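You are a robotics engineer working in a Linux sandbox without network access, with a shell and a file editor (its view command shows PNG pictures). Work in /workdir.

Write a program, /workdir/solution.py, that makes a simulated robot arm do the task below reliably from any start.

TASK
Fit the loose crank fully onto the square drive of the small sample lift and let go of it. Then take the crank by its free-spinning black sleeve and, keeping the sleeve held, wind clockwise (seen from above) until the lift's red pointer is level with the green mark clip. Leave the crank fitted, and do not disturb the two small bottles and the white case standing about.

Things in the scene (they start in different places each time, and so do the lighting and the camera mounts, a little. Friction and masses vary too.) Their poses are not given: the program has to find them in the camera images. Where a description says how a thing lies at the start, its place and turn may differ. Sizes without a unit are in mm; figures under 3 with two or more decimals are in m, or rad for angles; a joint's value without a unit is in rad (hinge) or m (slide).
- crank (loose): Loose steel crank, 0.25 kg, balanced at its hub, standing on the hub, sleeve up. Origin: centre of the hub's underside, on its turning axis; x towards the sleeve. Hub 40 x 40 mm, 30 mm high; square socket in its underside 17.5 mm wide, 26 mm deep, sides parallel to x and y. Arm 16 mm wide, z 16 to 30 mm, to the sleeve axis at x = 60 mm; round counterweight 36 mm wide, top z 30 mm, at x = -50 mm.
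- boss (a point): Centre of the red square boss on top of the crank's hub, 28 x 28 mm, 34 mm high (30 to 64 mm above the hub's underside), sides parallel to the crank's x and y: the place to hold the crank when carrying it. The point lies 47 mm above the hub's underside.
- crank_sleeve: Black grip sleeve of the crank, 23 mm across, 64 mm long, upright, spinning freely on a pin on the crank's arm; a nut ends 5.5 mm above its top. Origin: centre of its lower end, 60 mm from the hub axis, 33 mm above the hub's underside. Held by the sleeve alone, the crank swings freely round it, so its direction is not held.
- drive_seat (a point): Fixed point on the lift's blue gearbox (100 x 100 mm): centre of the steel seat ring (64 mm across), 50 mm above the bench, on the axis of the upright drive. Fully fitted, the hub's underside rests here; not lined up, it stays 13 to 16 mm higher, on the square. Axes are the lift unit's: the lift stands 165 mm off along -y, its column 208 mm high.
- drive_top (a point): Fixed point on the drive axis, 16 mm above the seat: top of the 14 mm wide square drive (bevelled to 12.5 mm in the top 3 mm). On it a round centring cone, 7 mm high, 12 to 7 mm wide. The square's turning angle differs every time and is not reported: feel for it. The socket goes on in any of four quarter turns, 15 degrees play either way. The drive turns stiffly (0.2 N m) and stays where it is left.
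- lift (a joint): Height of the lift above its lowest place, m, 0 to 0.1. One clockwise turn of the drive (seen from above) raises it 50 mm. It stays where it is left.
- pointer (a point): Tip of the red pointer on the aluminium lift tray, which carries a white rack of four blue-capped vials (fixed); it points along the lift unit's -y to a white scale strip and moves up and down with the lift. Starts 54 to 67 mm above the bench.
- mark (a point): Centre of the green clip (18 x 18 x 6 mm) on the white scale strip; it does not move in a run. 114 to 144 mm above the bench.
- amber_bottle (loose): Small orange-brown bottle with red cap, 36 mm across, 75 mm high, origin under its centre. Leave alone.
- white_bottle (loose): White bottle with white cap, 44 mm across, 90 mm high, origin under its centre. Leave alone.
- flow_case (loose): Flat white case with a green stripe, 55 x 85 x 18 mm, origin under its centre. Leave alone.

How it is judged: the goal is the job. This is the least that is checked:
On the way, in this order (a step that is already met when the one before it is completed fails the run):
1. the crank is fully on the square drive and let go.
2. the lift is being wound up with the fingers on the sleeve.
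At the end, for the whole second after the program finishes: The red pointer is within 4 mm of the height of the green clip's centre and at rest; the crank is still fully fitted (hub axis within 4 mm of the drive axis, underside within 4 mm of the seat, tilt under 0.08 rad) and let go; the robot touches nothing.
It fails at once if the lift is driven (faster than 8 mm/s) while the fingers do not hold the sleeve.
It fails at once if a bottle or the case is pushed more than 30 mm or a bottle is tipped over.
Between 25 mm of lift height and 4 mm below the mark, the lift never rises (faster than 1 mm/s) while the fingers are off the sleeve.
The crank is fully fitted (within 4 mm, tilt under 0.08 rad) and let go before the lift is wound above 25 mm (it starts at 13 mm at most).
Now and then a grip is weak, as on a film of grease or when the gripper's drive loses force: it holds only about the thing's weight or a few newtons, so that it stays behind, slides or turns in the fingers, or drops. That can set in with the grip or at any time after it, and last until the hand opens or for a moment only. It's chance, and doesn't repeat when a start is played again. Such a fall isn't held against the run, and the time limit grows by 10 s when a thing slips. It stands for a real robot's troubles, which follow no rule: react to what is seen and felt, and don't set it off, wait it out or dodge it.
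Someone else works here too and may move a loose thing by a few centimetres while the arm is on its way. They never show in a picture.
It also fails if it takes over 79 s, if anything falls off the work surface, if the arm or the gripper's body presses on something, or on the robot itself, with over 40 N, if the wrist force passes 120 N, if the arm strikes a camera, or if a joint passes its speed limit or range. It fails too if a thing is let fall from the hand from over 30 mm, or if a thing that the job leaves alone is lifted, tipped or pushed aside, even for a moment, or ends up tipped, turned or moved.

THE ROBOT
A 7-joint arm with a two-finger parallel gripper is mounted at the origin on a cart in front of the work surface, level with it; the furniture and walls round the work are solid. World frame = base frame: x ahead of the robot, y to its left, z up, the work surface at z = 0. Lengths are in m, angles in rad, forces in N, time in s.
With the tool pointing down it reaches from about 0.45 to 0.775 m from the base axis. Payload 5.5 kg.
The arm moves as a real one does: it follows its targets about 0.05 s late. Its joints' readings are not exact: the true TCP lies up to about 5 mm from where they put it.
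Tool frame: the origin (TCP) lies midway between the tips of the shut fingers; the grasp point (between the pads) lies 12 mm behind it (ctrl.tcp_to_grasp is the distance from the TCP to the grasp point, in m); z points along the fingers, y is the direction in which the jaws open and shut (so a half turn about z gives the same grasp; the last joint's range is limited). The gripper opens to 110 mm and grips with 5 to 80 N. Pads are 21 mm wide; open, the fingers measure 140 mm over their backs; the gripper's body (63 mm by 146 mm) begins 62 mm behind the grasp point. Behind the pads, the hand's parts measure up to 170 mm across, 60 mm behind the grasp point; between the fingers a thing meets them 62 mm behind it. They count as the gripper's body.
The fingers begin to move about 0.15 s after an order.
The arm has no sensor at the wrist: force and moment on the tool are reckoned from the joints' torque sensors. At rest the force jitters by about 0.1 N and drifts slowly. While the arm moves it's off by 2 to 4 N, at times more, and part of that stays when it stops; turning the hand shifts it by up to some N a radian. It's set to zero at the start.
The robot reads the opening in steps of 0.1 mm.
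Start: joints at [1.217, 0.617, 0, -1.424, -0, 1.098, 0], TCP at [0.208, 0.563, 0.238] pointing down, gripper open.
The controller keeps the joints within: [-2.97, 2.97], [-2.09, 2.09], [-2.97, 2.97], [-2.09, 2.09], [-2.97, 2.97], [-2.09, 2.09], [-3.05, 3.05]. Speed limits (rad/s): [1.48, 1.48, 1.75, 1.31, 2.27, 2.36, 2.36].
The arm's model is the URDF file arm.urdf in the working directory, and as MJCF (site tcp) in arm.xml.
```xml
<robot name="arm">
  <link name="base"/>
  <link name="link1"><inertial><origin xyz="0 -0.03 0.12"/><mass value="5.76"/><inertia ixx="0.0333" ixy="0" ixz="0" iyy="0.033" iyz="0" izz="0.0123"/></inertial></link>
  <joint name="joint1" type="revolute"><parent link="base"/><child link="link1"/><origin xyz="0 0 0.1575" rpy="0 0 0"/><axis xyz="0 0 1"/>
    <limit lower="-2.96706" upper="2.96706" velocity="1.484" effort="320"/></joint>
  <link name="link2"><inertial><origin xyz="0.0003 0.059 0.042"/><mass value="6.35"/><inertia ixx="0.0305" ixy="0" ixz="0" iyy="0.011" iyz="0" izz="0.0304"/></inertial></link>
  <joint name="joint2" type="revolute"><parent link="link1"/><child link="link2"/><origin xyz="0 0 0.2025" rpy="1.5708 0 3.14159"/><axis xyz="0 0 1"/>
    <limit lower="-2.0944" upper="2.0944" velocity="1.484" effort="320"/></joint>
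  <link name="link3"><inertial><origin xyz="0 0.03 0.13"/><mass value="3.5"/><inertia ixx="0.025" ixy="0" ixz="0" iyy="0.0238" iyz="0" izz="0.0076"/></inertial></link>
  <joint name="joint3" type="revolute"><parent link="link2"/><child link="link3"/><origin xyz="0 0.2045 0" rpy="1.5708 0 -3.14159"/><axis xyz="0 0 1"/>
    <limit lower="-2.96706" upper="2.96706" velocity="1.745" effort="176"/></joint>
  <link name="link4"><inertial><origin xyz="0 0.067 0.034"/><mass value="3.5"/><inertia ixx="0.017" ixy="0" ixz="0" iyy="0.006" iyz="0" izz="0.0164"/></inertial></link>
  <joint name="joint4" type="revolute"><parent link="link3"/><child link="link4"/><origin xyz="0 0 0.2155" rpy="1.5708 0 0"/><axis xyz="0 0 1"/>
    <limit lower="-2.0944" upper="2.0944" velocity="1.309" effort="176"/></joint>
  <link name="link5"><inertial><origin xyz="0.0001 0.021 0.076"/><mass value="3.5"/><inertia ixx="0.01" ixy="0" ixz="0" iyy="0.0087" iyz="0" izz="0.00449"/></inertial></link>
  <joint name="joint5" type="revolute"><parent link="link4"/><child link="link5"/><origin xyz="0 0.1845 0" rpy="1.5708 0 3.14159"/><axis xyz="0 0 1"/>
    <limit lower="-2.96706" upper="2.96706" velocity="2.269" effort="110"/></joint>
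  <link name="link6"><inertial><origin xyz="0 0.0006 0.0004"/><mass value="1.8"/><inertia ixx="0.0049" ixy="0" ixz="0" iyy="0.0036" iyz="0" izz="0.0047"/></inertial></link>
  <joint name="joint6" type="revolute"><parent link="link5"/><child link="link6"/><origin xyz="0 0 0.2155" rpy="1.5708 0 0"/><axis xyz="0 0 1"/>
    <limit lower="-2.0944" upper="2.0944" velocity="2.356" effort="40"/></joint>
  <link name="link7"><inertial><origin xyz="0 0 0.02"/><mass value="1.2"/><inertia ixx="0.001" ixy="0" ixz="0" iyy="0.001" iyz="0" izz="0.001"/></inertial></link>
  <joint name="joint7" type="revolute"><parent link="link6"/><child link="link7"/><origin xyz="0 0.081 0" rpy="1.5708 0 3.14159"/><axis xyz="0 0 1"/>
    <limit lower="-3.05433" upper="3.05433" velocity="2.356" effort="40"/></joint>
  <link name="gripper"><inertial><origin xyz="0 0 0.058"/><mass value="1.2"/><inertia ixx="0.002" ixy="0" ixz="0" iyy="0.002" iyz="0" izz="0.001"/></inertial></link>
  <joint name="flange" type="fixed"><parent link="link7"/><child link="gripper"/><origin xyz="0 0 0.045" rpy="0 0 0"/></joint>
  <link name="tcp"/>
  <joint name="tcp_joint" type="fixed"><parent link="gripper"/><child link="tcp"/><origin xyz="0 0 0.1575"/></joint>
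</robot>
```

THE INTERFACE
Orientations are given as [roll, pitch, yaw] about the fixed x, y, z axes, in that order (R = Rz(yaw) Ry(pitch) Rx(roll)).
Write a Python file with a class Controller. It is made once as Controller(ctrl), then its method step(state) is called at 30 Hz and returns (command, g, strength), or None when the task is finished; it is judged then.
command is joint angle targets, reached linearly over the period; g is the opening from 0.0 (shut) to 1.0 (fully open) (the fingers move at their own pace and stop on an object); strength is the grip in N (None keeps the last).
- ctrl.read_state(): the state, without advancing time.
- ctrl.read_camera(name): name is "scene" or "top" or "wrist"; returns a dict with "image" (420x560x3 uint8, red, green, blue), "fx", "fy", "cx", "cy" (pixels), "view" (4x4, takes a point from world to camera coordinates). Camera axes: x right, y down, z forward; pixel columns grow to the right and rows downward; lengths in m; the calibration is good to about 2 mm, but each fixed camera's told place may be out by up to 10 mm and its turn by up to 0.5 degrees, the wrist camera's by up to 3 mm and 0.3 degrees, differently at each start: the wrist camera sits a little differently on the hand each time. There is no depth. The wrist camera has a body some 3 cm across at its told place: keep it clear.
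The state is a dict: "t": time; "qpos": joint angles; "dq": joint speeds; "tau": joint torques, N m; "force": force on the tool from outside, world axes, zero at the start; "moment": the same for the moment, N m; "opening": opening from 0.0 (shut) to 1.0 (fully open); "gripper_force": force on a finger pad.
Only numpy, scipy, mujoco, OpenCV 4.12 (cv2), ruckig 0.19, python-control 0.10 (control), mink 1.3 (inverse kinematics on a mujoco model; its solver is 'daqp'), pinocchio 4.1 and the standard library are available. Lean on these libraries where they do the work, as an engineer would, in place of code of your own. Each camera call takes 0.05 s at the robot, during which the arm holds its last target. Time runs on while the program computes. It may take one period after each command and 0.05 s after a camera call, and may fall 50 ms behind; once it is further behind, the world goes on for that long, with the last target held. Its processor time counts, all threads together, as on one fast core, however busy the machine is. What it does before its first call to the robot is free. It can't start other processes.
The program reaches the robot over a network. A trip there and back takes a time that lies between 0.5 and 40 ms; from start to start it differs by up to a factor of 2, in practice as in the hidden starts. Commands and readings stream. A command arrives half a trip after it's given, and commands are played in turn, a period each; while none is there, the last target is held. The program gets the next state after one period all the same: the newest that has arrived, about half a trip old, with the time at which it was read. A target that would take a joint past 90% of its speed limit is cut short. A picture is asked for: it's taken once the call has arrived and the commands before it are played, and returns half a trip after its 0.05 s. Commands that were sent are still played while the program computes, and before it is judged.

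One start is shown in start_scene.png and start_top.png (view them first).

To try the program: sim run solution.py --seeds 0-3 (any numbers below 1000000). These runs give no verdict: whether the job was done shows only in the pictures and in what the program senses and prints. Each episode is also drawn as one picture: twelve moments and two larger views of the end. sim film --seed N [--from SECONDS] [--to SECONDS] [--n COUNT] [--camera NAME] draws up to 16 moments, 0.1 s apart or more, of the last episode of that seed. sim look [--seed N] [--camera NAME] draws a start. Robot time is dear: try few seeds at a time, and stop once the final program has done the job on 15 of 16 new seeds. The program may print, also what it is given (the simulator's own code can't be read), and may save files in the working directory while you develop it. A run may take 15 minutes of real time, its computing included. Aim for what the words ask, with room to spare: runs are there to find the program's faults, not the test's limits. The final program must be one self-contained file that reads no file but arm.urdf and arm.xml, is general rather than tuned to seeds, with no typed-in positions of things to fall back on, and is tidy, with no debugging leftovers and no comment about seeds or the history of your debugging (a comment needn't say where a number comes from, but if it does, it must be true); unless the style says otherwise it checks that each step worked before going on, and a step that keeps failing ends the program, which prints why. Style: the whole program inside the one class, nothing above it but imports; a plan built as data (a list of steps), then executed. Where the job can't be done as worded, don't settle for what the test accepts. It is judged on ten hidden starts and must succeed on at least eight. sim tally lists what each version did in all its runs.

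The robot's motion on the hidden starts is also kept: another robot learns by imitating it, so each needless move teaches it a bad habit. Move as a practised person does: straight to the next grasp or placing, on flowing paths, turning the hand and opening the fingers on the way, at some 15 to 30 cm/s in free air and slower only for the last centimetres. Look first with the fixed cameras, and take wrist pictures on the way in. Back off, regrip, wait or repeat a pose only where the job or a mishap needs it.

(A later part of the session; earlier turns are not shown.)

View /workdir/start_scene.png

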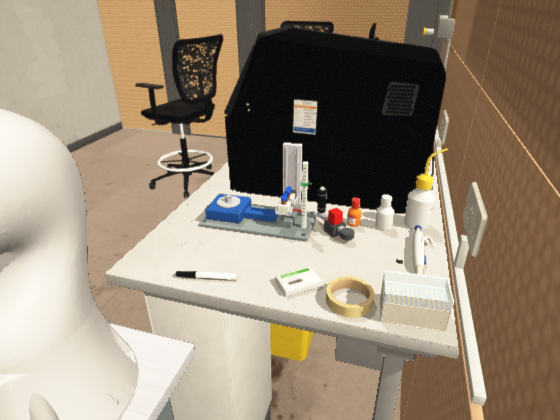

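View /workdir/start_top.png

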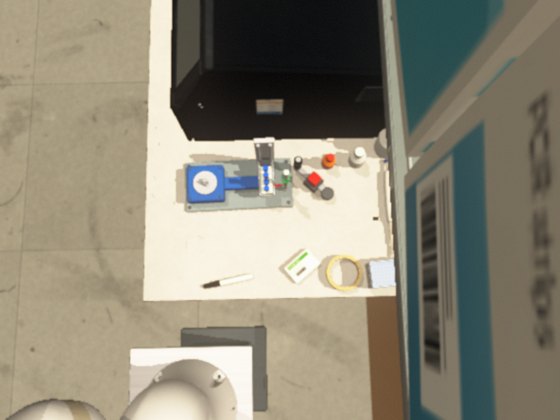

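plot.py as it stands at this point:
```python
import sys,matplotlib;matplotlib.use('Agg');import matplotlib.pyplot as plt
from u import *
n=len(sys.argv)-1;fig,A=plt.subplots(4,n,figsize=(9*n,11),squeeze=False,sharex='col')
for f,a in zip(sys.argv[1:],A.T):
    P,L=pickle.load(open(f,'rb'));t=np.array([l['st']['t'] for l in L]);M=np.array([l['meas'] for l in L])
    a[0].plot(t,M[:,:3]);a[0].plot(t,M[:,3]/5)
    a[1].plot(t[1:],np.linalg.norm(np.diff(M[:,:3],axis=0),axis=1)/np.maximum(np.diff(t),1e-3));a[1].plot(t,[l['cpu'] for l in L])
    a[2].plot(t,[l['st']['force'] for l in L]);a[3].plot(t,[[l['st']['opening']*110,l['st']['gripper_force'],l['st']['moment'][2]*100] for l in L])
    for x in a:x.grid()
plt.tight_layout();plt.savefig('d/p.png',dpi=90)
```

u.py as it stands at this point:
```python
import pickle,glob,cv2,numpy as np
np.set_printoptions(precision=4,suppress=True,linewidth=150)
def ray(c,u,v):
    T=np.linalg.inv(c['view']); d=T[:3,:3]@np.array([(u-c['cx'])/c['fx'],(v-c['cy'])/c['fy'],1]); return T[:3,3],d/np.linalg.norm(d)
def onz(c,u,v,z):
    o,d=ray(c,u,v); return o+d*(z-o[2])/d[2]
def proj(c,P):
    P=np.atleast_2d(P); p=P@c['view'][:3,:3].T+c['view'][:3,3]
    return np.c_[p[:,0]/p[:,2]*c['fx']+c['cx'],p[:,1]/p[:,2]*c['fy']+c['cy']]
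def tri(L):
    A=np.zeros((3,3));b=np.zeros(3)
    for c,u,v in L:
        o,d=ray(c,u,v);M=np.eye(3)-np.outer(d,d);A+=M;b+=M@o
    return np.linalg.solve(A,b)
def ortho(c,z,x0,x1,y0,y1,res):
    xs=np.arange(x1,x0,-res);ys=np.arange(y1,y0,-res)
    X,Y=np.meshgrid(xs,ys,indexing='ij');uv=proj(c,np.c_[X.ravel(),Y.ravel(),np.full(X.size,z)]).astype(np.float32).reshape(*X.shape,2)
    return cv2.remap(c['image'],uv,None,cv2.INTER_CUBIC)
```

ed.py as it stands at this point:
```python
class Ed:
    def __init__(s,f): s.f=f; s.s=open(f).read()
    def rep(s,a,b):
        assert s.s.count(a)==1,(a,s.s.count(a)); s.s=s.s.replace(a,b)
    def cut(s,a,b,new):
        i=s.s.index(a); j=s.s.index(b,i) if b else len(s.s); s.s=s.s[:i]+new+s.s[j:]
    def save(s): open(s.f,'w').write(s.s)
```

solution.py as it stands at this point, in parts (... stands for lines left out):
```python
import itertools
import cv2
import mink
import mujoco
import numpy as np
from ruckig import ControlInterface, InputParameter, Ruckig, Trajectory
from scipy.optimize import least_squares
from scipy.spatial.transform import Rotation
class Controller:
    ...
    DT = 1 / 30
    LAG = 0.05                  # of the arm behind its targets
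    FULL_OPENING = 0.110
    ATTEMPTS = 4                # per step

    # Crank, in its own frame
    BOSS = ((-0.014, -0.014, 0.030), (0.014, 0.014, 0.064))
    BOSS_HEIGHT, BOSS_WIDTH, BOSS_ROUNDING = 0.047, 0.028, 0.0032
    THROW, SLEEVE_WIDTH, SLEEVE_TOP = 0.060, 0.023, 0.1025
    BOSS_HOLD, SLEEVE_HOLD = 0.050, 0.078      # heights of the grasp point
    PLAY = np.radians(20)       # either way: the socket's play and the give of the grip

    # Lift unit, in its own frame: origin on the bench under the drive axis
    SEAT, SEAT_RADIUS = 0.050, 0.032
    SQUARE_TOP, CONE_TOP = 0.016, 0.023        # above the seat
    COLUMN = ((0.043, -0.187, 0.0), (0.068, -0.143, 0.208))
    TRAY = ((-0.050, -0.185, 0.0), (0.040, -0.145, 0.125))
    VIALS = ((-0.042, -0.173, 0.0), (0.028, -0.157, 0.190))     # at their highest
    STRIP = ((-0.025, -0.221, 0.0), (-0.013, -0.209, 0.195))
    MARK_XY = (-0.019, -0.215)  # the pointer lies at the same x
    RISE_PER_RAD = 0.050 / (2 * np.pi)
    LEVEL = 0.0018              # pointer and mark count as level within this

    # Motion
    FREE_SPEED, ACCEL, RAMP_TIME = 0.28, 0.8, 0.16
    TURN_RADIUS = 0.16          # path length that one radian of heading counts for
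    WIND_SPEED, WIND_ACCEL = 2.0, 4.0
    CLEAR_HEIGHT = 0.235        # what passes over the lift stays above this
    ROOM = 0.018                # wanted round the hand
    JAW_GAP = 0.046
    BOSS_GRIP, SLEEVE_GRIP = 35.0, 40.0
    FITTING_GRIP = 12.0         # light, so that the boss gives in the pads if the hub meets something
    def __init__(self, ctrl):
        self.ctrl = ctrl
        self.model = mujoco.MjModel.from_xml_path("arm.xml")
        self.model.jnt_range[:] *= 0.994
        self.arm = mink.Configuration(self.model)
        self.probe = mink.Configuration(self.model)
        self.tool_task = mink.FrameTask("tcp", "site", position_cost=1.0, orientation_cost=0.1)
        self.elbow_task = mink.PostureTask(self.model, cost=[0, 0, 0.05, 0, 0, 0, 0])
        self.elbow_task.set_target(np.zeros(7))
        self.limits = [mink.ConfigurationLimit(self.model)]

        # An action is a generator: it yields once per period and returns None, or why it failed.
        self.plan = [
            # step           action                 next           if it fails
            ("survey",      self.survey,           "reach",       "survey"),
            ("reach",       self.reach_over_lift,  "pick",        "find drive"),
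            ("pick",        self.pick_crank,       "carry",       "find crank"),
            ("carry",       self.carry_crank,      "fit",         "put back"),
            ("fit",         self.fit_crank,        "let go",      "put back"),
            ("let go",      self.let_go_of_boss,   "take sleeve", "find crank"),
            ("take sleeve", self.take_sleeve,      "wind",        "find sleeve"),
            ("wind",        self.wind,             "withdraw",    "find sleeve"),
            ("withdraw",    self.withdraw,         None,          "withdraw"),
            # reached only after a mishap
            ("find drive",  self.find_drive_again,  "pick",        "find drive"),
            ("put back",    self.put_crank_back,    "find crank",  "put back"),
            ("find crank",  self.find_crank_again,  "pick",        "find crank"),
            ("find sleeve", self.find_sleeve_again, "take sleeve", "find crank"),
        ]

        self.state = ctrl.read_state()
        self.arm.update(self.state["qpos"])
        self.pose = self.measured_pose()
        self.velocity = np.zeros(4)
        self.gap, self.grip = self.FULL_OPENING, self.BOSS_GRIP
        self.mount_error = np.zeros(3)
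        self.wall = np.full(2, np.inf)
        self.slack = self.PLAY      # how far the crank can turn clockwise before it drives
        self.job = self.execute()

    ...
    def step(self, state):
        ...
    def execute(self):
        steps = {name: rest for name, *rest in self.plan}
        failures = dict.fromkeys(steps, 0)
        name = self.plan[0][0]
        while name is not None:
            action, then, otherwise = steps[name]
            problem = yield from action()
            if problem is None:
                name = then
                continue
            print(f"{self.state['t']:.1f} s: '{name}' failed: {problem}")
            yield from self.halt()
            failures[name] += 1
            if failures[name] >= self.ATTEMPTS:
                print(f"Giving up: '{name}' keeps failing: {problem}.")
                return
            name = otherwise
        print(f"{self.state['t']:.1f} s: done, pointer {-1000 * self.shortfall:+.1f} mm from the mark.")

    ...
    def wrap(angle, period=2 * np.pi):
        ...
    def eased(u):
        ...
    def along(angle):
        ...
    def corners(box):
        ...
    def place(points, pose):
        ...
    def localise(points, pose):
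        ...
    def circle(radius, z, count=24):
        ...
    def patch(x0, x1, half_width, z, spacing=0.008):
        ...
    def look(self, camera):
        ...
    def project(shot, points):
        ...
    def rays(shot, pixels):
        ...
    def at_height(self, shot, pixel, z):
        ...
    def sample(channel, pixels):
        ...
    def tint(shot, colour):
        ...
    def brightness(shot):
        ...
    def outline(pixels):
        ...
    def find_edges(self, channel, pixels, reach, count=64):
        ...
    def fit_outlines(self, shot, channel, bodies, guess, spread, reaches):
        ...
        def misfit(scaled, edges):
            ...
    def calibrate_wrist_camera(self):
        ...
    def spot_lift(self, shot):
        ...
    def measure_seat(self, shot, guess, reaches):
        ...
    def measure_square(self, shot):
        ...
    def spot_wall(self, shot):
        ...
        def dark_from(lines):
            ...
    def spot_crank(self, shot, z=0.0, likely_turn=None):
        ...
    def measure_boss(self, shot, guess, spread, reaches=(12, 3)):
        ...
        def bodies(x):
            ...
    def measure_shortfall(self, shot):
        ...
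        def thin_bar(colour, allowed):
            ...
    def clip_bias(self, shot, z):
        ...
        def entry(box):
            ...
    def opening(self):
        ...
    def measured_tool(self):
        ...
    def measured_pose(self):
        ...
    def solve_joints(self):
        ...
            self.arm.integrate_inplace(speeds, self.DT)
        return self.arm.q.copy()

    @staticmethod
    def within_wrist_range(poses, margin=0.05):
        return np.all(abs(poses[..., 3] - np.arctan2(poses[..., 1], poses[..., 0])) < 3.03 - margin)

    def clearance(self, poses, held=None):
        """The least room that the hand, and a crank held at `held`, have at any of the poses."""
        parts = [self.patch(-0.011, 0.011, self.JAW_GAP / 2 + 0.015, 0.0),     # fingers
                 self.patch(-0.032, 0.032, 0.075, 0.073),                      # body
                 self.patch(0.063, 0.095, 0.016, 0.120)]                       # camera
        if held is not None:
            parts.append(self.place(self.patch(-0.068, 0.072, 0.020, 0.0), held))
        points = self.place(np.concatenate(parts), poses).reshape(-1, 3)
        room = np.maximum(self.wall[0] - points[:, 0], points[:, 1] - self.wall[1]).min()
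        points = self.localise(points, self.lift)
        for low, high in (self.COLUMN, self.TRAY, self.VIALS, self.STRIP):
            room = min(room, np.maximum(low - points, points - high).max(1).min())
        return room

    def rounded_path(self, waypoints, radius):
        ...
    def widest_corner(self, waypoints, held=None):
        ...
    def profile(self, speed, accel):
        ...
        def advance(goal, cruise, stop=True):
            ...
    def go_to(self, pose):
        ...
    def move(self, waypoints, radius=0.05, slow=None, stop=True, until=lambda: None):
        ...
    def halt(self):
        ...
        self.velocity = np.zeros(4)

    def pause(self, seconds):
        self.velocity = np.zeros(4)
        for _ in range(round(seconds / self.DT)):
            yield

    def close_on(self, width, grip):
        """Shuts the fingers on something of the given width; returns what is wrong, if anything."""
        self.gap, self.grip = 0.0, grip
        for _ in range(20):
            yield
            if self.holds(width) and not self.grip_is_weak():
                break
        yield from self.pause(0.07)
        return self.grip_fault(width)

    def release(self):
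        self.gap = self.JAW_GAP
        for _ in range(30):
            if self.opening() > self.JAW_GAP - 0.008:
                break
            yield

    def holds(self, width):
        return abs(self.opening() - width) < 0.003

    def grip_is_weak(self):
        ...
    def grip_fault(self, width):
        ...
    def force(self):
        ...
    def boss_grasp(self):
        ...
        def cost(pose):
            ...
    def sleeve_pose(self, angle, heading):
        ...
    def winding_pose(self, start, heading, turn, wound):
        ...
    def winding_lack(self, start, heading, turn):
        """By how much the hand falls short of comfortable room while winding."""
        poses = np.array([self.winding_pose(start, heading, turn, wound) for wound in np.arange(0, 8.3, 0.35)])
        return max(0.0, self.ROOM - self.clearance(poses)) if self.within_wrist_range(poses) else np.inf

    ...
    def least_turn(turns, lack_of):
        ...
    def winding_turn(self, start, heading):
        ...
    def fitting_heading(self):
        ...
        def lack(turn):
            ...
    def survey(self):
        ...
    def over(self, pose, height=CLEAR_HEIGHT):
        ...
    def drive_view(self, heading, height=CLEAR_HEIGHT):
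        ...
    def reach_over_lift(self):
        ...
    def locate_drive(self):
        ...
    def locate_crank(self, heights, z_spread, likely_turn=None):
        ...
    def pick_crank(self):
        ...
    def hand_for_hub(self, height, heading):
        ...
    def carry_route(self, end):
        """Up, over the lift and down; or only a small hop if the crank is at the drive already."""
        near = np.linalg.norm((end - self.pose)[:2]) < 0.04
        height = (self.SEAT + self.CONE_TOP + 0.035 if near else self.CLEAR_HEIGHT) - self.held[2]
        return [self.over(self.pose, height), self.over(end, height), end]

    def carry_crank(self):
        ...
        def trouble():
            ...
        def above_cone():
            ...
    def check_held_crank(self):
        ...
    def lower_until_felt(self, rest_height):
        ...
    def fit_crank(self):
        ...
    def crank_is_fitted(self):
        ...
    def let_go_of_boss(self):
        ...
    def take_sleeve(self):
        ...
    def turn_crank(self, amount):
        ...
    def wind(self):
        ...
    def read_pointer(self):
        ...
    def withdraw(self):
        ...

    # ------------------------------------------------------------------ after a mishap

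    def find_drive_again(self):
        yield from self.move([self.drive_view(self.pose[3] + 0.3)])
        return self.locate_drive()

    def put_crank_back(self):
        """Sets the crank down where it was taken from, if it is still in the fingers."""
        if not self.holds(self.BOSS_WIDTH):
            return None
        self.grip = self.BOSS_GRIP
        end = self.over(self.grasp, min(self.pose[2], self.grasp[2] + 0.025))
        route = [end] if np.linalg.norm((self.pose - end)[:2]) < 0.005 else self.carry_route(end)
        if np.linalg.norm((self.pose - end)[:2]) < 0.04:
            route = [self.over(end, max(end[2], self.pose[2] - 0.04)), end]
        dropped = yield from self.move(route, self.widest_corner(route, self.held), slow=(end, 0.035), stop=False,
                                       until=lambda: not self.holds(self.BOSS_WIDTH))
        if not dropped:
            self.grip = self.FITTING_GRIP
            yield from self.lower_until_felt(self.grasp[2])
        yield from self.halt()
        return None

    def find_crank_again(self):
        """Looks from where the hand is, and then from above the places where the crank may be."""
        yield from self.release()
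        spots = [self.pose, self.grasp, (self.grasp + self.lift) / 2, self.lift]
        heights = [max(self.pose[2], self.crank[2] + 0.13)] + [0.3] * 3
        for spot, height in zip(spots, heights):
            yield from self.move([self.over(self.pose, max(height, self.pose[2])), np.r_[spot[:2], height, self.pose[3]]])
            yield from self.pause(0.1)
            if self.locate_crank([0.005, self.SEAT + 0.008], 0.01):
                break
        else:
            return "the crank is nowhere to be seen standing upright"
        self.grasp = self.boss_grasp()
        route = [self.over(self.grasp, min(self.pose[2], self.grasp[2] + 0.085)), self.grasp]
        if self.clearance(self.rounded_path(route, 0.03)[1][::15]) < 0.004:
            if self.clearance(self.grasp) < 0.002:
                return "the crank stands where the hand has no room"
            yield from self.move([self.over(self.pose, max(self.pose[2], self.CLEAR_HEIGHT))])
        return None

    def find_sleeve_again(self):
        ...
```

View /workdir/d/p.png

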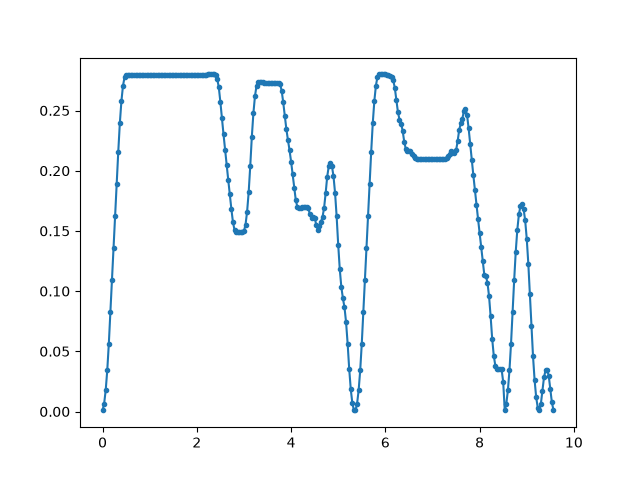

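```bash
cd /workdir; cat > i1.py <<'E'

Dev=Controller
class Controller(Dev):
    def measure_square(s,shot): return super().measure_square(shot)+np.radians(42)
    def grip_is_weak(s):
        if s.phase=='carry' and s.pose[2]>.07 and not hasattr(s,'f1'): s.f1=s.state['t']
        if s.phase=='carry' and hasattr(s,'f1') and s.state['t']<s.f1+.3: return True
        if s.phase=='wind' and s.crank[3]-s.angle>4 and not hasattr(s,'f2'): s.f2=1; return True
        return super().grip_is_weak()
    def read_pointer(s):
        r=super().read_pointer()
        if s.phase=='wind' and s.shortfall>.008 and not hasattr(s,'f3'): s.f3=1; s.shortfall+=.003
        return r
    def withdraw(s):
        yield from super().withdraw()
        h=s.lift[3]-np.pi/2; h+=2*np.pi*round((s.pose[3]-h)/(2*np.pi)) if 0 else 0
        for h,y in ((s.lift[3],-.13),(s.lift[3],-.30)):
            p=np.r_[s.place([[-.08,y,.235]],s.lift)[0],h]
            yield from s.move([s.over(s.pose),p]); yield from s.pause(.3); s.look('wrist')
E
cat > i2.py <<'E'

Dev=Controller
class Controller(Dev):
    def boss_grasp(s):
        g=super().boss_grasp(); g[3]+=np.pi/2*(1 if g[3]<0 else -1); return g
    def step(s,st):
        r=super().step(st)
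        if s.phase=='carry' and not hasattr(s,'f1'):
            if s.pose[2]>.085: s.f1=1
            elif r: return r[0],.3,r[2]
        return r
    def holds(s,w): return True if s.phase=='carry' and not hasattr(s,'f1') else super().holds(w)
    def grip_is_weak(s): return False if s.phase=='carry' and not hasattr(s,'f1') else super().grip_is_weak()
E
python mkdev.py i1.py && sim run dev.py --seeds 21 ; python mkdev.py i2.py && sim run dev.py --seeds 22
```

```text
seed 21: ran (36.38 s, 0.05 s of it while the program computed)
  peaks (forces smoothed over 0.04 s; joint_speed as a share of its limit): {'wrist_N': 20.41, 'joint_speed': 0.73}
  printed:
    6.5 s: 'carry' failed: the grip is weak
    21.9 s: 'wind' failed: the grip is weak
    35.0 s: done, pointer +1.5 mm from the mark.
    d/r2302_5263.pkl survey@0.0 [81.4] reach@0.0 pick@2.8 carry@6.2 put back@6.8 find crank@8.1 pick@9.3 carry@10.6 fit@13.6 let go@18.2 {tw -25 [ 0.2  0.6 49.3]} take sleeve@18.4 wind@19.6 find sleeve@22.1 [54.3] take sleeve@23.4 wind@24.9 [14.1] [-3.3] [-1.5] withdraw@30.7 lift [ 0.545  0.036  0.001 -0.209] sq 60 wall [0.711 0.024] h -0.21
    {'reach': 4, 'pick': 7, 'carry': 6, 'put back': 3, 'find crank': 23, 'fit': 21, 'let go': 23, 'take sleeve': 4, 'wind': 15, 'find sleeve': 6, 'withdraw': 4} maxcpu 0.086 minroom 0.025 weak []
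seed 21 drawn, picture: /workdir/pics/film_53_21.png
1 run
seed 22: ran (24.12 s)
  peaks (forces smoothed over 0.04 s; joint_speed as a share of its limit): {'wrist_N': 20.83, 'joint_speed': 0.5}
  printed:
    6.5 s: 'carry' failed: the jaws are 33.1 mm apart, not 28
    22.8 s: done, pointer +0.4 mm from the mark.
    d/r2185_5181.pkl survey@0.0 [84.2] reach@0.0 pick@3.1 carry@6.1 put back@6.8 find crank@6.8 pick@7.8 carry@9.1 fit@11.8 let go@13.3 {tw 0 [-0.  -0.  49.8]} take sleeve@13.5 wind@15.4 [11.6] [-0.4] withdraw@21.8 lift [ 0.575 -0.014  0.001  0.071] sq 54 wall [0.711 0.022] h -2.62
    {'reach': 4, 'pick': 9, 'carry': 7, 'find crank': 4, 'fit': 3, 'let go': 26, 'take sleeve': 4, 'wind': 13, 'withdraw': 8} maxcpu 0.174 minroom 0.008 weak [6.3, 6.3, 6.3, 6.4, 6.4]
seed 22 drawn, picture: /workdir/pics/film_54_22.png
1 run
```

```bash
cd /workdir; python plot.py d/r2302_5263.pkl d/r2185_5181.pkl; python -c "
from u import *
P,L=pickle.load(open('d/r2302_5263.pkl','rb'))
I=[]
for c in P[-2:]:
    from solution import Controller as C
    uv=proj(c,C.place([[-.019,-.205,.14]],c['vars']['lift']))[0].astype(int);u,v=np.clip(uv,70,[490,350])
    I.append(cv2.resize(c['image'][v-70:v+70,u-70:u+70],None,fx=5,fy=5,interpolation=2));print(u,v,np.linalg.inv(c['view'])[:3,3])
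cv2.imwrite('d/z.png',np.hstack(I)[...,::-1])"
```

View /workdir/d/p.png

View /workdir/d/z.png

```text
397 130 [ 0.5164 -0.0897  0.372 ]
138 130 [ 0.4812 -0.256   0.372 ]
```

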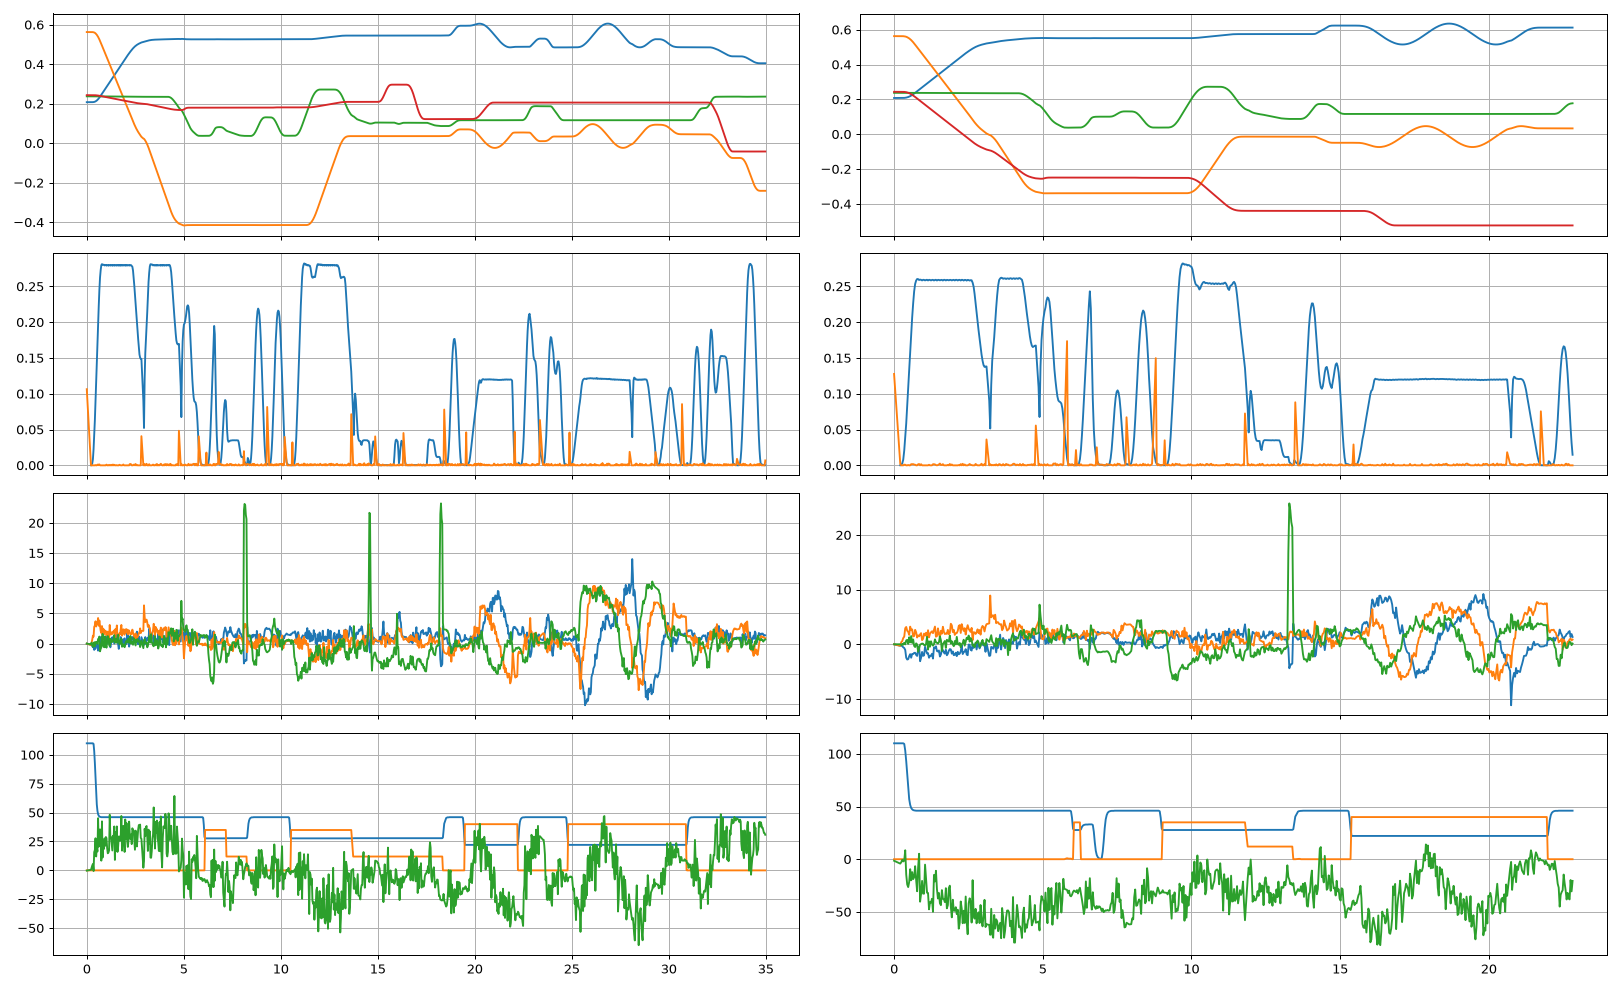

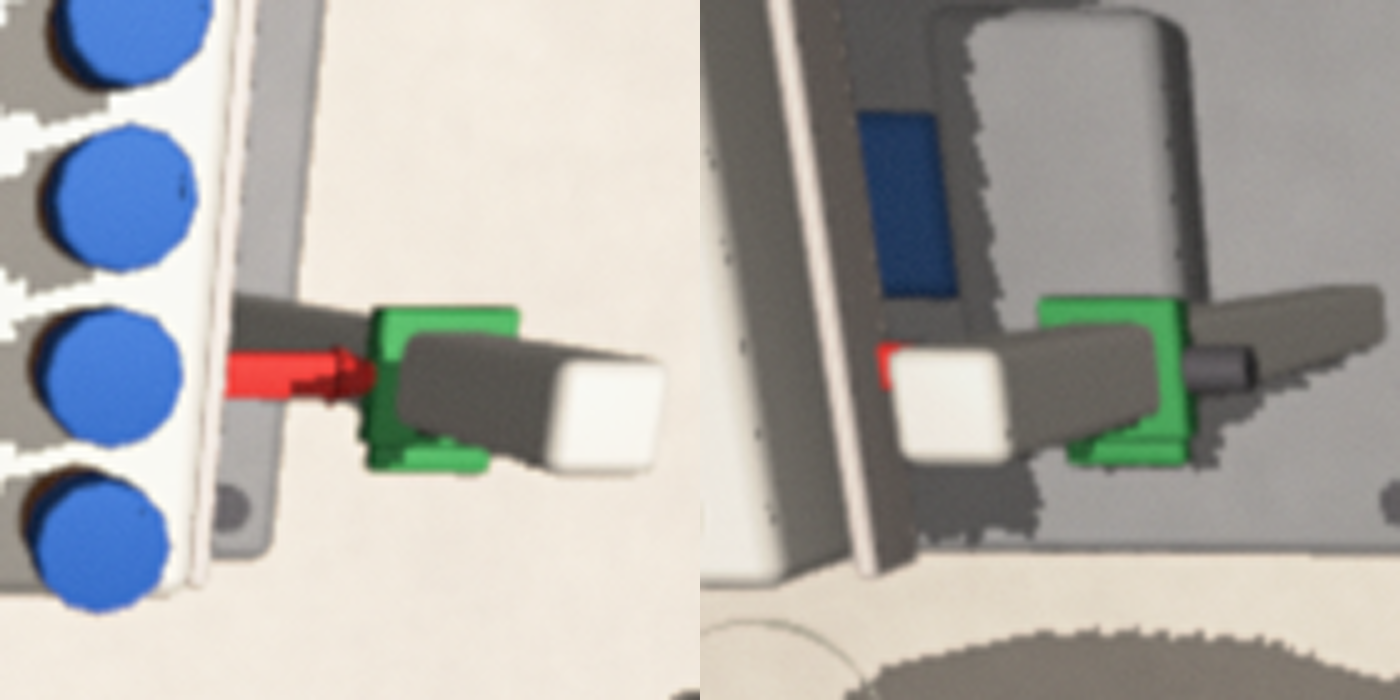

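```bash
cd /workdir; python - <<'E'
from ed import Ed
e=Ed('solution.py');rep=e.rep;cut=e.cut
rep("np.radians(20)       #","np.radians(24)       #")
rep('''("put back",    self.put_crank_back,    "find crank",  "put back"),''','''("put back",    self.put_crank_back,    "pick",        "find crank"),''')
cut("    def close_on","    def release",'''    def close_on(self, width, grip):
        """Shuts the fingers on something of the given width; returns what is wrong, if anything."""
        for again in (False, True):
            if again:
                yield from self.release()
            self.gap, self.grip = 0.0, grip
            for _ in range(15):
                yield
                if self.grip_fault(width) is None:
                    break
            yield from self.pause(0.07)
            if not (self.holds(width) and self.grip_is_weak()):
                break
        return self.grip_fault(width)

''')
cut("    def put_crank_back","    def find_crank_again",'''    def put_crank_back(self):
        """Sets the crank down where it was taken from and lets go, for a fresh grip."""
        def dropped():
            return None if self.holds(self.BOSS_WIDTH) else "the crank is not in the fingers"

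        if dropped():
            return dropped()
        self.grip = self.BOSS_GRIP
        end = self.over(self.grasp, min(self.pose[2], self.grasp[2] + 0.025))
        straight_up = np.linalg.norm((self.pose - end)[:2]) < 0.005
        route = [end] if straight_up else self.carry_route(end)
        yield from self.move(route, self.widest_corner(route, self.held), slow=(end, 0.035), stop=False, until=dropped)
        if dropped():
            return dropped()
        self.grip = self.FITTING_GRIP
        yield from self.lower_until_felt(self.grasp[2])
        yield from self.release()
        return None

''')
rep("height = (self.SEAT + self.CONE_TOP + 0.035 if near else self.CLEAR_HEIGHT) - self.held[2]","height = max(self.pose[2], (self.SEAT + self.CONE_TOP + 0.035 if near else self.CLEAR_HEIGHT) - self.held[2])")
e.save()
E
cat > i3.py <<'E'

Dev=Controller
class Controller(Dev):
    def step(s,st):
        if s.phase=='carry' and not hasattr(s,'f0'): s.f0=st['t']+[.55,.9,1.5,2.2][int(abs(s.P[0]['view'][0,3])*1e4)%4]
        r=super().step(st)
        if r and hasattr(s,'f0') and s.f0<st['t']<s.f0+.25: return r[0],.262,5.
        return r
    def grip_is_weak(s): return False if s.phase=='carry' else super().grip_is_weak()
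E
python mkdev.py i3.py && sim run dev.py --seeds 23-25
```

```text
seed 23: ran (26.47 s, 0.05 s of it while the program computed)
  peaks (forces smoothed over 0.04 s; joint_speed as a share of its limit): {'wrist_N': 5.46, 'joint_speed': 0.4}; upsets: ['crank was moved 27 mm at 4.0 s']
  printed:
    7.3 s: 'carry' failed: the jaws are 24.1 mm apart, not 28
    7.6 s: 'put back' failed: the crank is not in the fingers
    11.5 s: 'find crank' failed: the crank is nowhere to be seen standing upright
    16.0 s: 'find crank' failed: the crank is nowhere to be seen standing upright
    20.5 s: 'find crank' failed: the crank is nowhere to be seen standing upright
    25.1 s: 'find crank' failed: the crank is nowhere to be seen standing upright
    Giving up: 'find crank' keeps failing: the crank is nowhere to be seen standing upright.
    d/r2508_4924.pkl survey@0.0 [74.9] reach@0.0 pick@3.1 carry@6.2 put back@7.6 find crank@7.6 find crank@11.5 find crank@16.0 find crank@20.5 lift [ 0.577 -0.04   0.001 -0.133] sq 30 wall [0.707 0.02 ] h -0.48
    {'reach': 4, 'pick': 9, 'carry': 10, 'find crank': 10} maxcpu 0.164 minroom 0.026 weak [6.9, 6.9, 6.9, 7.0, 7.0]
seed 24: ran (26.52 s)
  peaks (forces smoothed over 0.04 s; joint_speed as a share of its limit): {'wrist_N': 5.4, 'joint_speed': 0.44}; upsets: ['crank was moved 35 mm at 3.6 s']
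  printed:
    6.9 s: 'carry' failed: the jaws are 22.1 mm apart, not 28
    7.1 s: 'put back' failed: the crank is not in the fingers
    11.1 s: 'find crank' failed: the crank is nowhere to be seen standing upright
    15.8 s: 'find crank' failed: the crank is nowhere to be seen standing upright
    20.4 s: 'find crank' failed: the crank is nowhere to be seen standing upright
    25.1 s: 'find crank' failed: the crank is nowhere to be seen standing upright
    Giving up: 'find crank' keeps failing: the crank is nowhere to be seen standing upright.
    d/r1916_4842.pkl survey@0.0 [69.2] reach@0.0 pick@2.7 carry@5.8 put back@7.1 find crank@7.1 find crank@11.1 find crank@15.8 find crank@20.4 lift [ 0.469  0.043  0.001 -0.001] sq 39 wall [0.709 0.025] h 2.17
    {'reach': 5, 'pick': 7, 'carry': 8, 'find crank': 6} maxcpu 0.100 minroom 0.026 weak [6.5, 6.5, 6.5, 6.6, 6.6]
seed 25: ran (27.36 s, 0.05 s of it while the program computed)
  peaks (forces smoothed over 0.04 s; joint_speed as a share of its limit): {'wrist_N': 5.48, 'joint_speed': 0.41}
  printed:
    7.8 s: 'carry' failed: the jaws are 24.1 mm apart, not 28
    8.1 s: 'put back' failed: the crank is not in the fingers
    12.7 s: 'find crank' failed: the crank is nowhere to be seen standing upright
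    17.1 s: 'find crank' failed: the crank is nowhere to be seen standing upright
    21.5 s: 'find crank' failed: the crank is nowhere to be seen standing upright
    25.9 s: 'find crank' failed: the crank is nowhere to be seen standing upright
    Giving up: 'find crank' keeps failing: the crank is nowhere to be seen standing upright.
    d/r2418_4822.pkl survey@0.0 [65.3] reach@0.0 pick@3.0 carry@5.8 put back@8.1 find crank@8.1 find crank@12.7 find crank@17.1 find crank@21.5 lift [ 0.563  0.01   0.001 -0.068] sq 81 wall [0.707 0.024] h 1.40
    {'reach': 5, 'pick': 10, 'carry': 6, 'find crank': 5} maxcpu 0.166 minroom 0.023 weak [7.4, 7.4, 7.5, 7.5, 7.5]
seed 23 drawn, picture: /workdir/pics/film_57_23.png
seed 24 drawn, picture: /workdir/pics/film_57_24.png
seed 25 drawn, picture: /workdir/pics/film_57_25.png
3 run
```

```bash
cd /workdir; python -c "
from u import *
I=[]
for f in ('2508_4924','1916_4842','2418_4822'):
    P,L=pickle.load(open(f'd/r{f}.pkl','rb'));I+=[c['image'] for c in P if c['phase']=='find crank'][:3]
    print([ (l['meas'].round(3)) for l in L if l['phase']=='carry'][-1])
cv2.imwrite('d/w.png',np.vstack([np.hstack(I[i:i+3]) for i in (0,3,6)])[...,::-1])"
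```

View /workdir/d/w.png

```text
[ 0.52  -0.339  0.254 -0.483]
[ 0.491 -0.272  0.253  2.172]
[ 0.566 -0.024  0.26   1.398]
```

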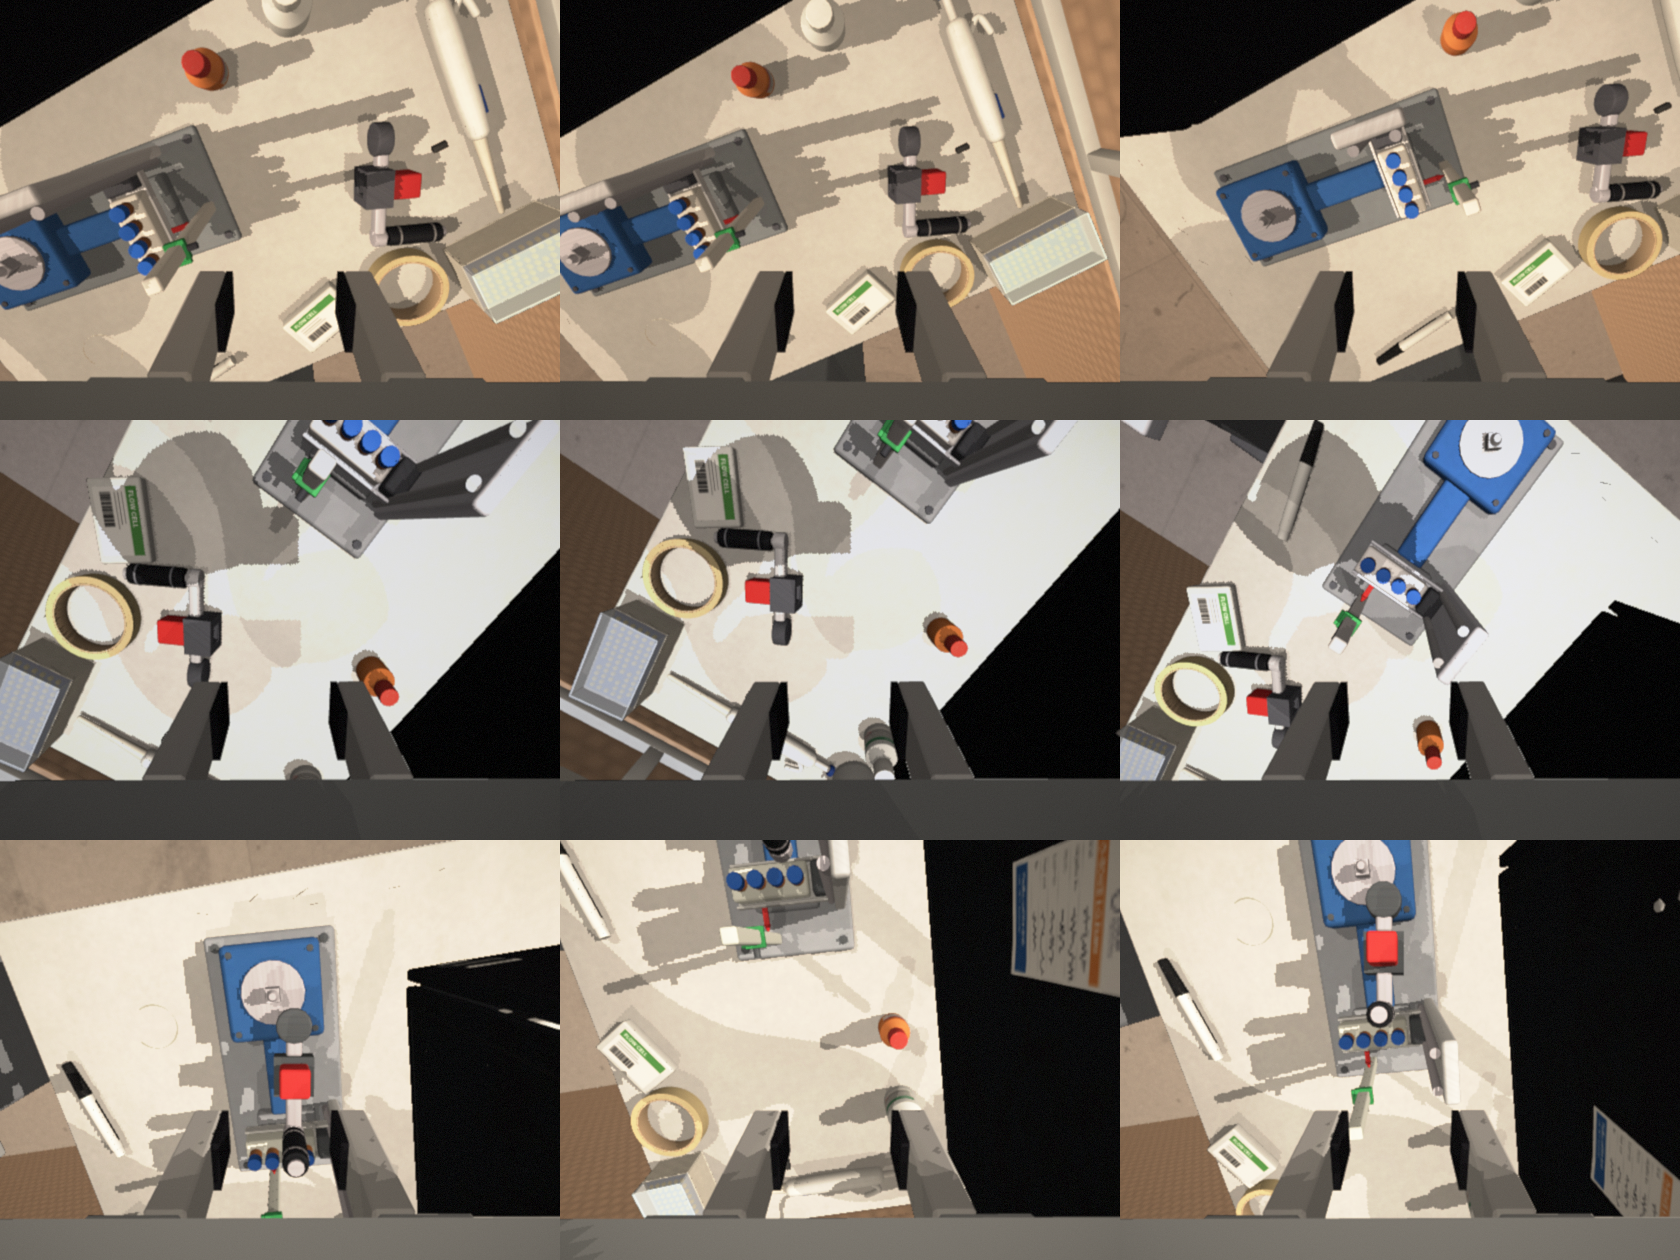

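```bash
cd /workdir; python - <<'E'
from ed import Ed
e=Ed('solution.py');rep=e.rep;cut=e.cut
rep('''self.find_crank_again,  "pick",        "find crank"),''','''self.find_crank_again,  "pick",        None),''')
rep('''            if failures[name] >= self.ATTEMPTS:
                print(f"Giving up: '{name}' keeps failing: {problem}.")''','''            if otherwise is None or failures[name] >= self.ATTEMPTS:
                print(f"Giving up at '{name}': {problem}.")''')
rep("[0.005, self.SEAT + 0.008], 0.01","[0.005, 0.035, 0.060], 0.01")
rep("def clearance(self, poses, held=None):","def clearance(self, poses, held=None, raised=False):")
rep("in (self.COLUMN, self.TRAY, self.VIALS, self.STRIP):","in (self.COLUMN, self.STRIP, self.GEARBOX, self.RAISED_VIALS if raised else self.TRAY):")
rep("self.ROOM - self.clearance(poses))","self.ROOM - self.clearance(poses, raised=True))")
rep("    VIALS = ((-0.042, -0.173, 0.0), (0.028, -0.157, 0.190))     # at their highest\n","    RAISED_VIALS = ((-0.042, -0.173, 0.0), (0.028, -0.157, 0.190))\n")
rep("self.STRIP, self.GEARBOX, ","self.STRIP, ")
e.save()
E
python mkdev.py && sim run dev.py --seeds 26-37 | grep -v drawn
```

```text
seed 26: ran (20.9 s, 0.07 s of it while the program computed)
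  peaks (forces smoothed over 0.04 s; joint_speed as a share of its limit): {'wrist_N': 22.32, 'joint_speed': 0.49}
  printed:
    5.7 s: 'carry' failed: the grip is weak
    19.5 s: done, pointer +0.8 mm from the mark.
    d/r2102_5001.pkl survey@0.0 [79.1] reach@0.0 pick@2.7 carry@5.6 put back@5.9 pick@6.2 carry@6.9 fit@9.5 let go@11.0 {tw -0 [ 0.2 -0.4 49.4]} take sleeve@11.2 wind@12.4 [12.7] [-0.8] withdraw@18.5 lift [ 0.477  0.031  0.001 -0.016] sq 36 wall [0.707 0.021] h -0.94
    {'reach': 5, 'pick': 7, 'carry': 7, 'put back': 23, 'fit': 4, 'let go': 24, 'take sleeve': 4, 'wind': 21, 'withdraw': 15} maxcpu 0.065 minroom 0.016 weak [5.7, 5.7, 5.8, 5.8, 5.8]
seed 27: ran (19.29 s)
  peaks (forces smoothed over 0.04 s; joint_speed as a share of its limit): {'wrist_N': 21.29, 'joint_speed': 0.56}; upsets: ['crank was moved 32 mm at 3.6 s']
  printed:
    18.0 s: done, pointer +0.3 mm from the mark.
    d/r2468_4915.pkl survey@0.0 [71.8] reach@0.0 pick@2.8 carry@5.9 fit@8.8 let go@10.2 {tw 0 [ 0.1 -0.1 49.9]} take sleeve@10.4 wind@11.5 [11.1] [-0.3] withdraw@16.9 lift [ 0.518  0.046  0.001 -0.091] sq 0 wall [0.71  0.022] h -1.57
    {'reach': 4, 'pick': 7, 'carry': 7, 'fit': 6, 'let go': 26, 'take sleeve': 6, 'wind': 16, 'withdraw': 10} maxcpu 0.064 minroom 0.023 weak []
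seed 28: ran (19.59 s)
  peaks (forces smoothed over 0.04 s; joint_speed as a share of its limit): {'wrist_N': 22.92, 'joint_speed': 0.41}
  printed:
    18.3 s: done, pointer +1.2 mm from the mark.
    d/r1828_5183.pkl survey@0.0 [68.7] reach@0.0 pick@2.9 carry@6.2 fit@9.1 let go@10.6 {tw 0 [ 0.3  0.2 49.4]} take sleeve@10.8 wind@12.0 [11.3] [-1.2] withdraw@17.2 lift [ 0.564  0.013  0.002 -0.229] sq 69 wall [0.712 0.025] h 1.62
    {'reach': 3, 'pick': 8, 'carry': 6, 'fit': 3, 'let go': 26, 'take sleeve': 3, 'wind': 13, 'withdraw': 6} maxcpu 0.095 minroom 0.010 weak []
seed 29: ran (18.32 s)
  peaks (forces smoothed over 0.04 s; joint_speed as a share of its limit): {'wrist_N': 19.87, 'joint_speed': 0.43}
  printed:
    17.0 s: done, pointer -0.0 mm from the mark.
    d/r2132_5165.pkl survey@0.0 [56.9] reach@0.0 pick@3.1 carry@5.9 fit@8.6 let go@10.0 {tw 0 [ 0.2  0.1 50.1]} take sleeve@10.3 wind@11.4 [13.3] [0.0] withdraw@16.0 lift [ 0.539 -0.044  0.001 -0.119] sq 72 wall [0.709 0.024] h 1.26
    {'reach': 3, 'pick': 8, 'carry': 7, 'fit': 3, 'let go': 24, 'take sleeve': 4, 'wind': 15, 'withdraw': 6} maxcpu 0.066 minroom 0.023 weak []
seed 30: ran (19.37 s)
  peaks (forces smoothed over 0.04 s; joint_speed as a share of its limit): {'wrist_N': 23.85, 'joint_speed': 0.6}
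  printed:
    18.1 s: done, pointer +0.3 mm from the mark.
    d/r2224_4800.pkl survey@0.0 [74.6] reach@0.0 pick@2.8 carry@5.7 fit@8.3 let go@9.8 {tw 0 [ 0.4 -0.  49.1]} take sleeve@10.0 wind@11.2 [12.6] [-0.3] withdraw@17.0 lift [0.503 0.03  0.002 0.046] sq 18 wall [0.709 0.024] h 1.15
    {'reach': 4, 'pick': 8, 'carry': 6, 'fit': 2, 'let go': 27, 'take sleeve': 3, 'wind': 14, 'withdraw': 4} maxcpu 0.057 minroom 0.018 weak []
seed 31: ran (17.96 s)
  peaks (forces smoothed over 0.04 s; joint_speed as a share of its limit): {'wrist_N': 22.94, 'joint_speed': 0.38}; upsets: ['crank was moved 18 mm at 4.1 s']
  printed:
    16.6 s: done, pointer -0.0 mm from the mark.
    d/r1780_5278.pkl survey@0.0 [53.7] reach@0.0 pick@3.0 carry@5.9 fit@8.4 let go@9.9 {tw 0 [-0.1  0.8 50.4]} take sleeve@10.1 wind@11.2 [10.3] [0.0] withdraw@15.6 lift [ 0.577  0.025  0.001 -0.021] sq 24 wall [0.713 0.023] h 2.62
    {'reach': 4, 'pick': 8, 'carry': 7, 'fit': 5, 'let go': 23, 'take sleeve': 4, 'wind': 13, 'withdraw': 5} maxcpu 0.059 minroom 0.017 weak []
seed 32: ran (22.34 s)
  peaks (forces smoothed over 0.04 s; joint_speed as a share of its limit): {'wrist_N': 21.73, 'joint_speed': 0.74}
  printed:
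    21.0 s: done, pointer +0.8 mm from the mark.
    d/r2061_5108.pkl survey@0.0 [80.9] reach@0.0 pick@2.7 carry@7.5 fit@10.2 let go@11.7 {tw 0 [-0.1  0.3 49.4]} take sleeve@11.9 wind@13.8 [11.4] [-0.8] withdraw@20.0 lift [ 0.472  0.021  0.001 -0.092] sq 24 wall [0.71  0.021] h -1.15
    {'reach': 4, 'pick': 7, 'carry': 7, 'fit': 4, 'let go': 25, 'take sleeve': 6, 'wind': 20, 'withdraw': 6} maxcpu 0.068 minroom 0.005 weak []
seed 33: ran (20.9 s)
  peaks (forces smoothed over 0.04 s; joint_speed as a share of its limit): {'wrist_N': 22.64, 'joint_speed': 0.75}; upsets: ['crank was moved 18 mm at 4.1 s']
  printed:
    19.6 s: done, pointer +0.7 mm from the mark.
    d/r2538_5062.pkl survey@0.0 [62.9] reach@0.0 pick@2.9 carry@7.8 fit@10.6 let go@12.1 {tw 0 [-0.1 -0.2 49.4]} take sleeve@12.4 wind@13.5 [11.4] [-0.7] withdraw@18.5 lift [ 0.469 -0.027  0.001 -0.13 ] sq 27 wall [0.709 0.021] h -1.10
    {'reach': 4, 'pick': 8, 'carry': 7, 'fit': 3, 'let go': 25, 'take sleeve': 4, 'wind': 16, 'withdraw': 6} maxcpu 0.067 minroom 0.005 weak []
seed 34: ran (18.04 s)
  peaks (forces smoothed over 0.04 s; joint_speed as a share of its limit): {'wrist_N': 19.29, 'joint_speed': 0.44}
  printed:
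    16.7 s: done, pointer -0.0 mm from the mark.
    d/r2131_4924.pkl survey@0.0 [53.4] reach@0.0 pick@3.1 carry@5.9 fit@8.5 let go@9.9 {tw 0 [ 0.5 -0.3 49.5]} take sleeve@10.2 wind@11.3 [10.4] [0.0] withdraw@15.7 lift [ 0.527 -0.042  0.002  0.174] sq 42 wall [0.709 0.024] h -0.84
    {'reach': 4, 'pick': 7, 'carry': 7, 'fit': 3, 'let go': 22, 'take sleeve': 4, 'wind': 15, 'withdraw': 12} maxcpu 0.056 minroom 0.019 weak []
seed 35: ran (32.66 s, 0.06 s of it while the program computed)
  peaks (forces smoothed over 0.04 s; joint_speed as a share of its limit): {'wrist_N': 47.78, 'joint_speed': 0.64}; upsets: ['crank was moved 22 mm at 3.5 s']
  printed:
    5.3 s: 'pick' failed: the hand met something on the way down
    17.3 s: 'wind' failed: the crank binds
    21.2 s: 'wind' failed: the crank binds
    25.1 s: 'wind' failed: the crank binds
    31.3 s: done, pointer -1.4 mm from the mark.
    d/r2219_5049.pkl survey@0.0 [57.9] reach@0.0 pick@3.1 find crank@5.5 pick@7.4 carry@9.2 fit@11.8 let go@13.3 {tw 0 [ 0.1  0.2 49.4]} take sleeve@13.5 wind@14.6 find sleeve@17.5 [24.8] take sleeve@18.9 wind@20.5 find sleeve@21.3 [20.6] take sleeve@22.8 wind@24.4 find sleeve@25.3 [16.0] take sleeve@26.8 wind@28.5 [1.4] withdraw@30.2 lift [ 0.425 -0.086  0.001  0.223] sq 3 wall [0.709 0.026] h 1.62
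    {'reach': 5, 'pick': 22, 'find crank': 4, 'carry': 7, 'fit': 3, 'let go': 24, 'take sleeve': 27, 'wind': 48, 'find sleeve': 42, 'withdraw': 12} maxcpu 0.065 minroom 0.003 weak []
seed 36: ran (19.12 s)
  peaks (forces smoothed over 0.04 s; joint_speed as a share of its limit): {'wrist_N': 22.57, 'joint_speed': 0.47}
  printed:
    17.8 s: done, pointer +0.6 mm from the mark.
    d/r2291_5005.pkl survey@0.0 [65.8] reach@0.0 pick@2.7 carry@5.9 fit@8.8 let go@10.3 {tw -0 [-0.1 -0.2 49.4]} take sleeve@10.5 wind@11.6 [12.4] [-0.6] withdraw@16.8 lift [ 0.458  0.043  0.001 -0.051] sq 24 wall [0.71  0.025] h 1.05
    {'reach': 4, 'pick': 8, 'carry': 7, 'fit': 4, 'let go': 24, 'take sleeve': 4, 'wind': 18, 'withdraw': 15} maxcpu 0.048 minroom 0.021 weak []
seed 37: ran (19.32 s)
  peaks (forces smoothed over 0.04 s; joint_speed as a share of its limit): {'wrist_N': 24.96, 'joint_speed': 0.46}
  printed:
    18.0 s: done, pointer +0.2 mm from the mark.
    d/r2161_5181.pkl survey@0.0 [69.1] reach@0.0 pick@3.2 carry@6.1 fit@8.8 let go@10.2 {tw 0 [ 0.1  0.2 49.9]} take sleeve@10.5 wind@11.6 [11.1] [-0.2] withdraw@16.9 lift [ 0.513 -0.086  0.001  0.096] sq 66 wall [0.711 0.024] h 1.15
    {'reach': 4, 'pick': 9, 'carry': 7, 'fit': 5, 'let go': 27, 'take sleeve': 4, 'wind': 12, 'withdraw': 7} maxcpu 0.051 minroom 0.018 weak []
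12 run
```

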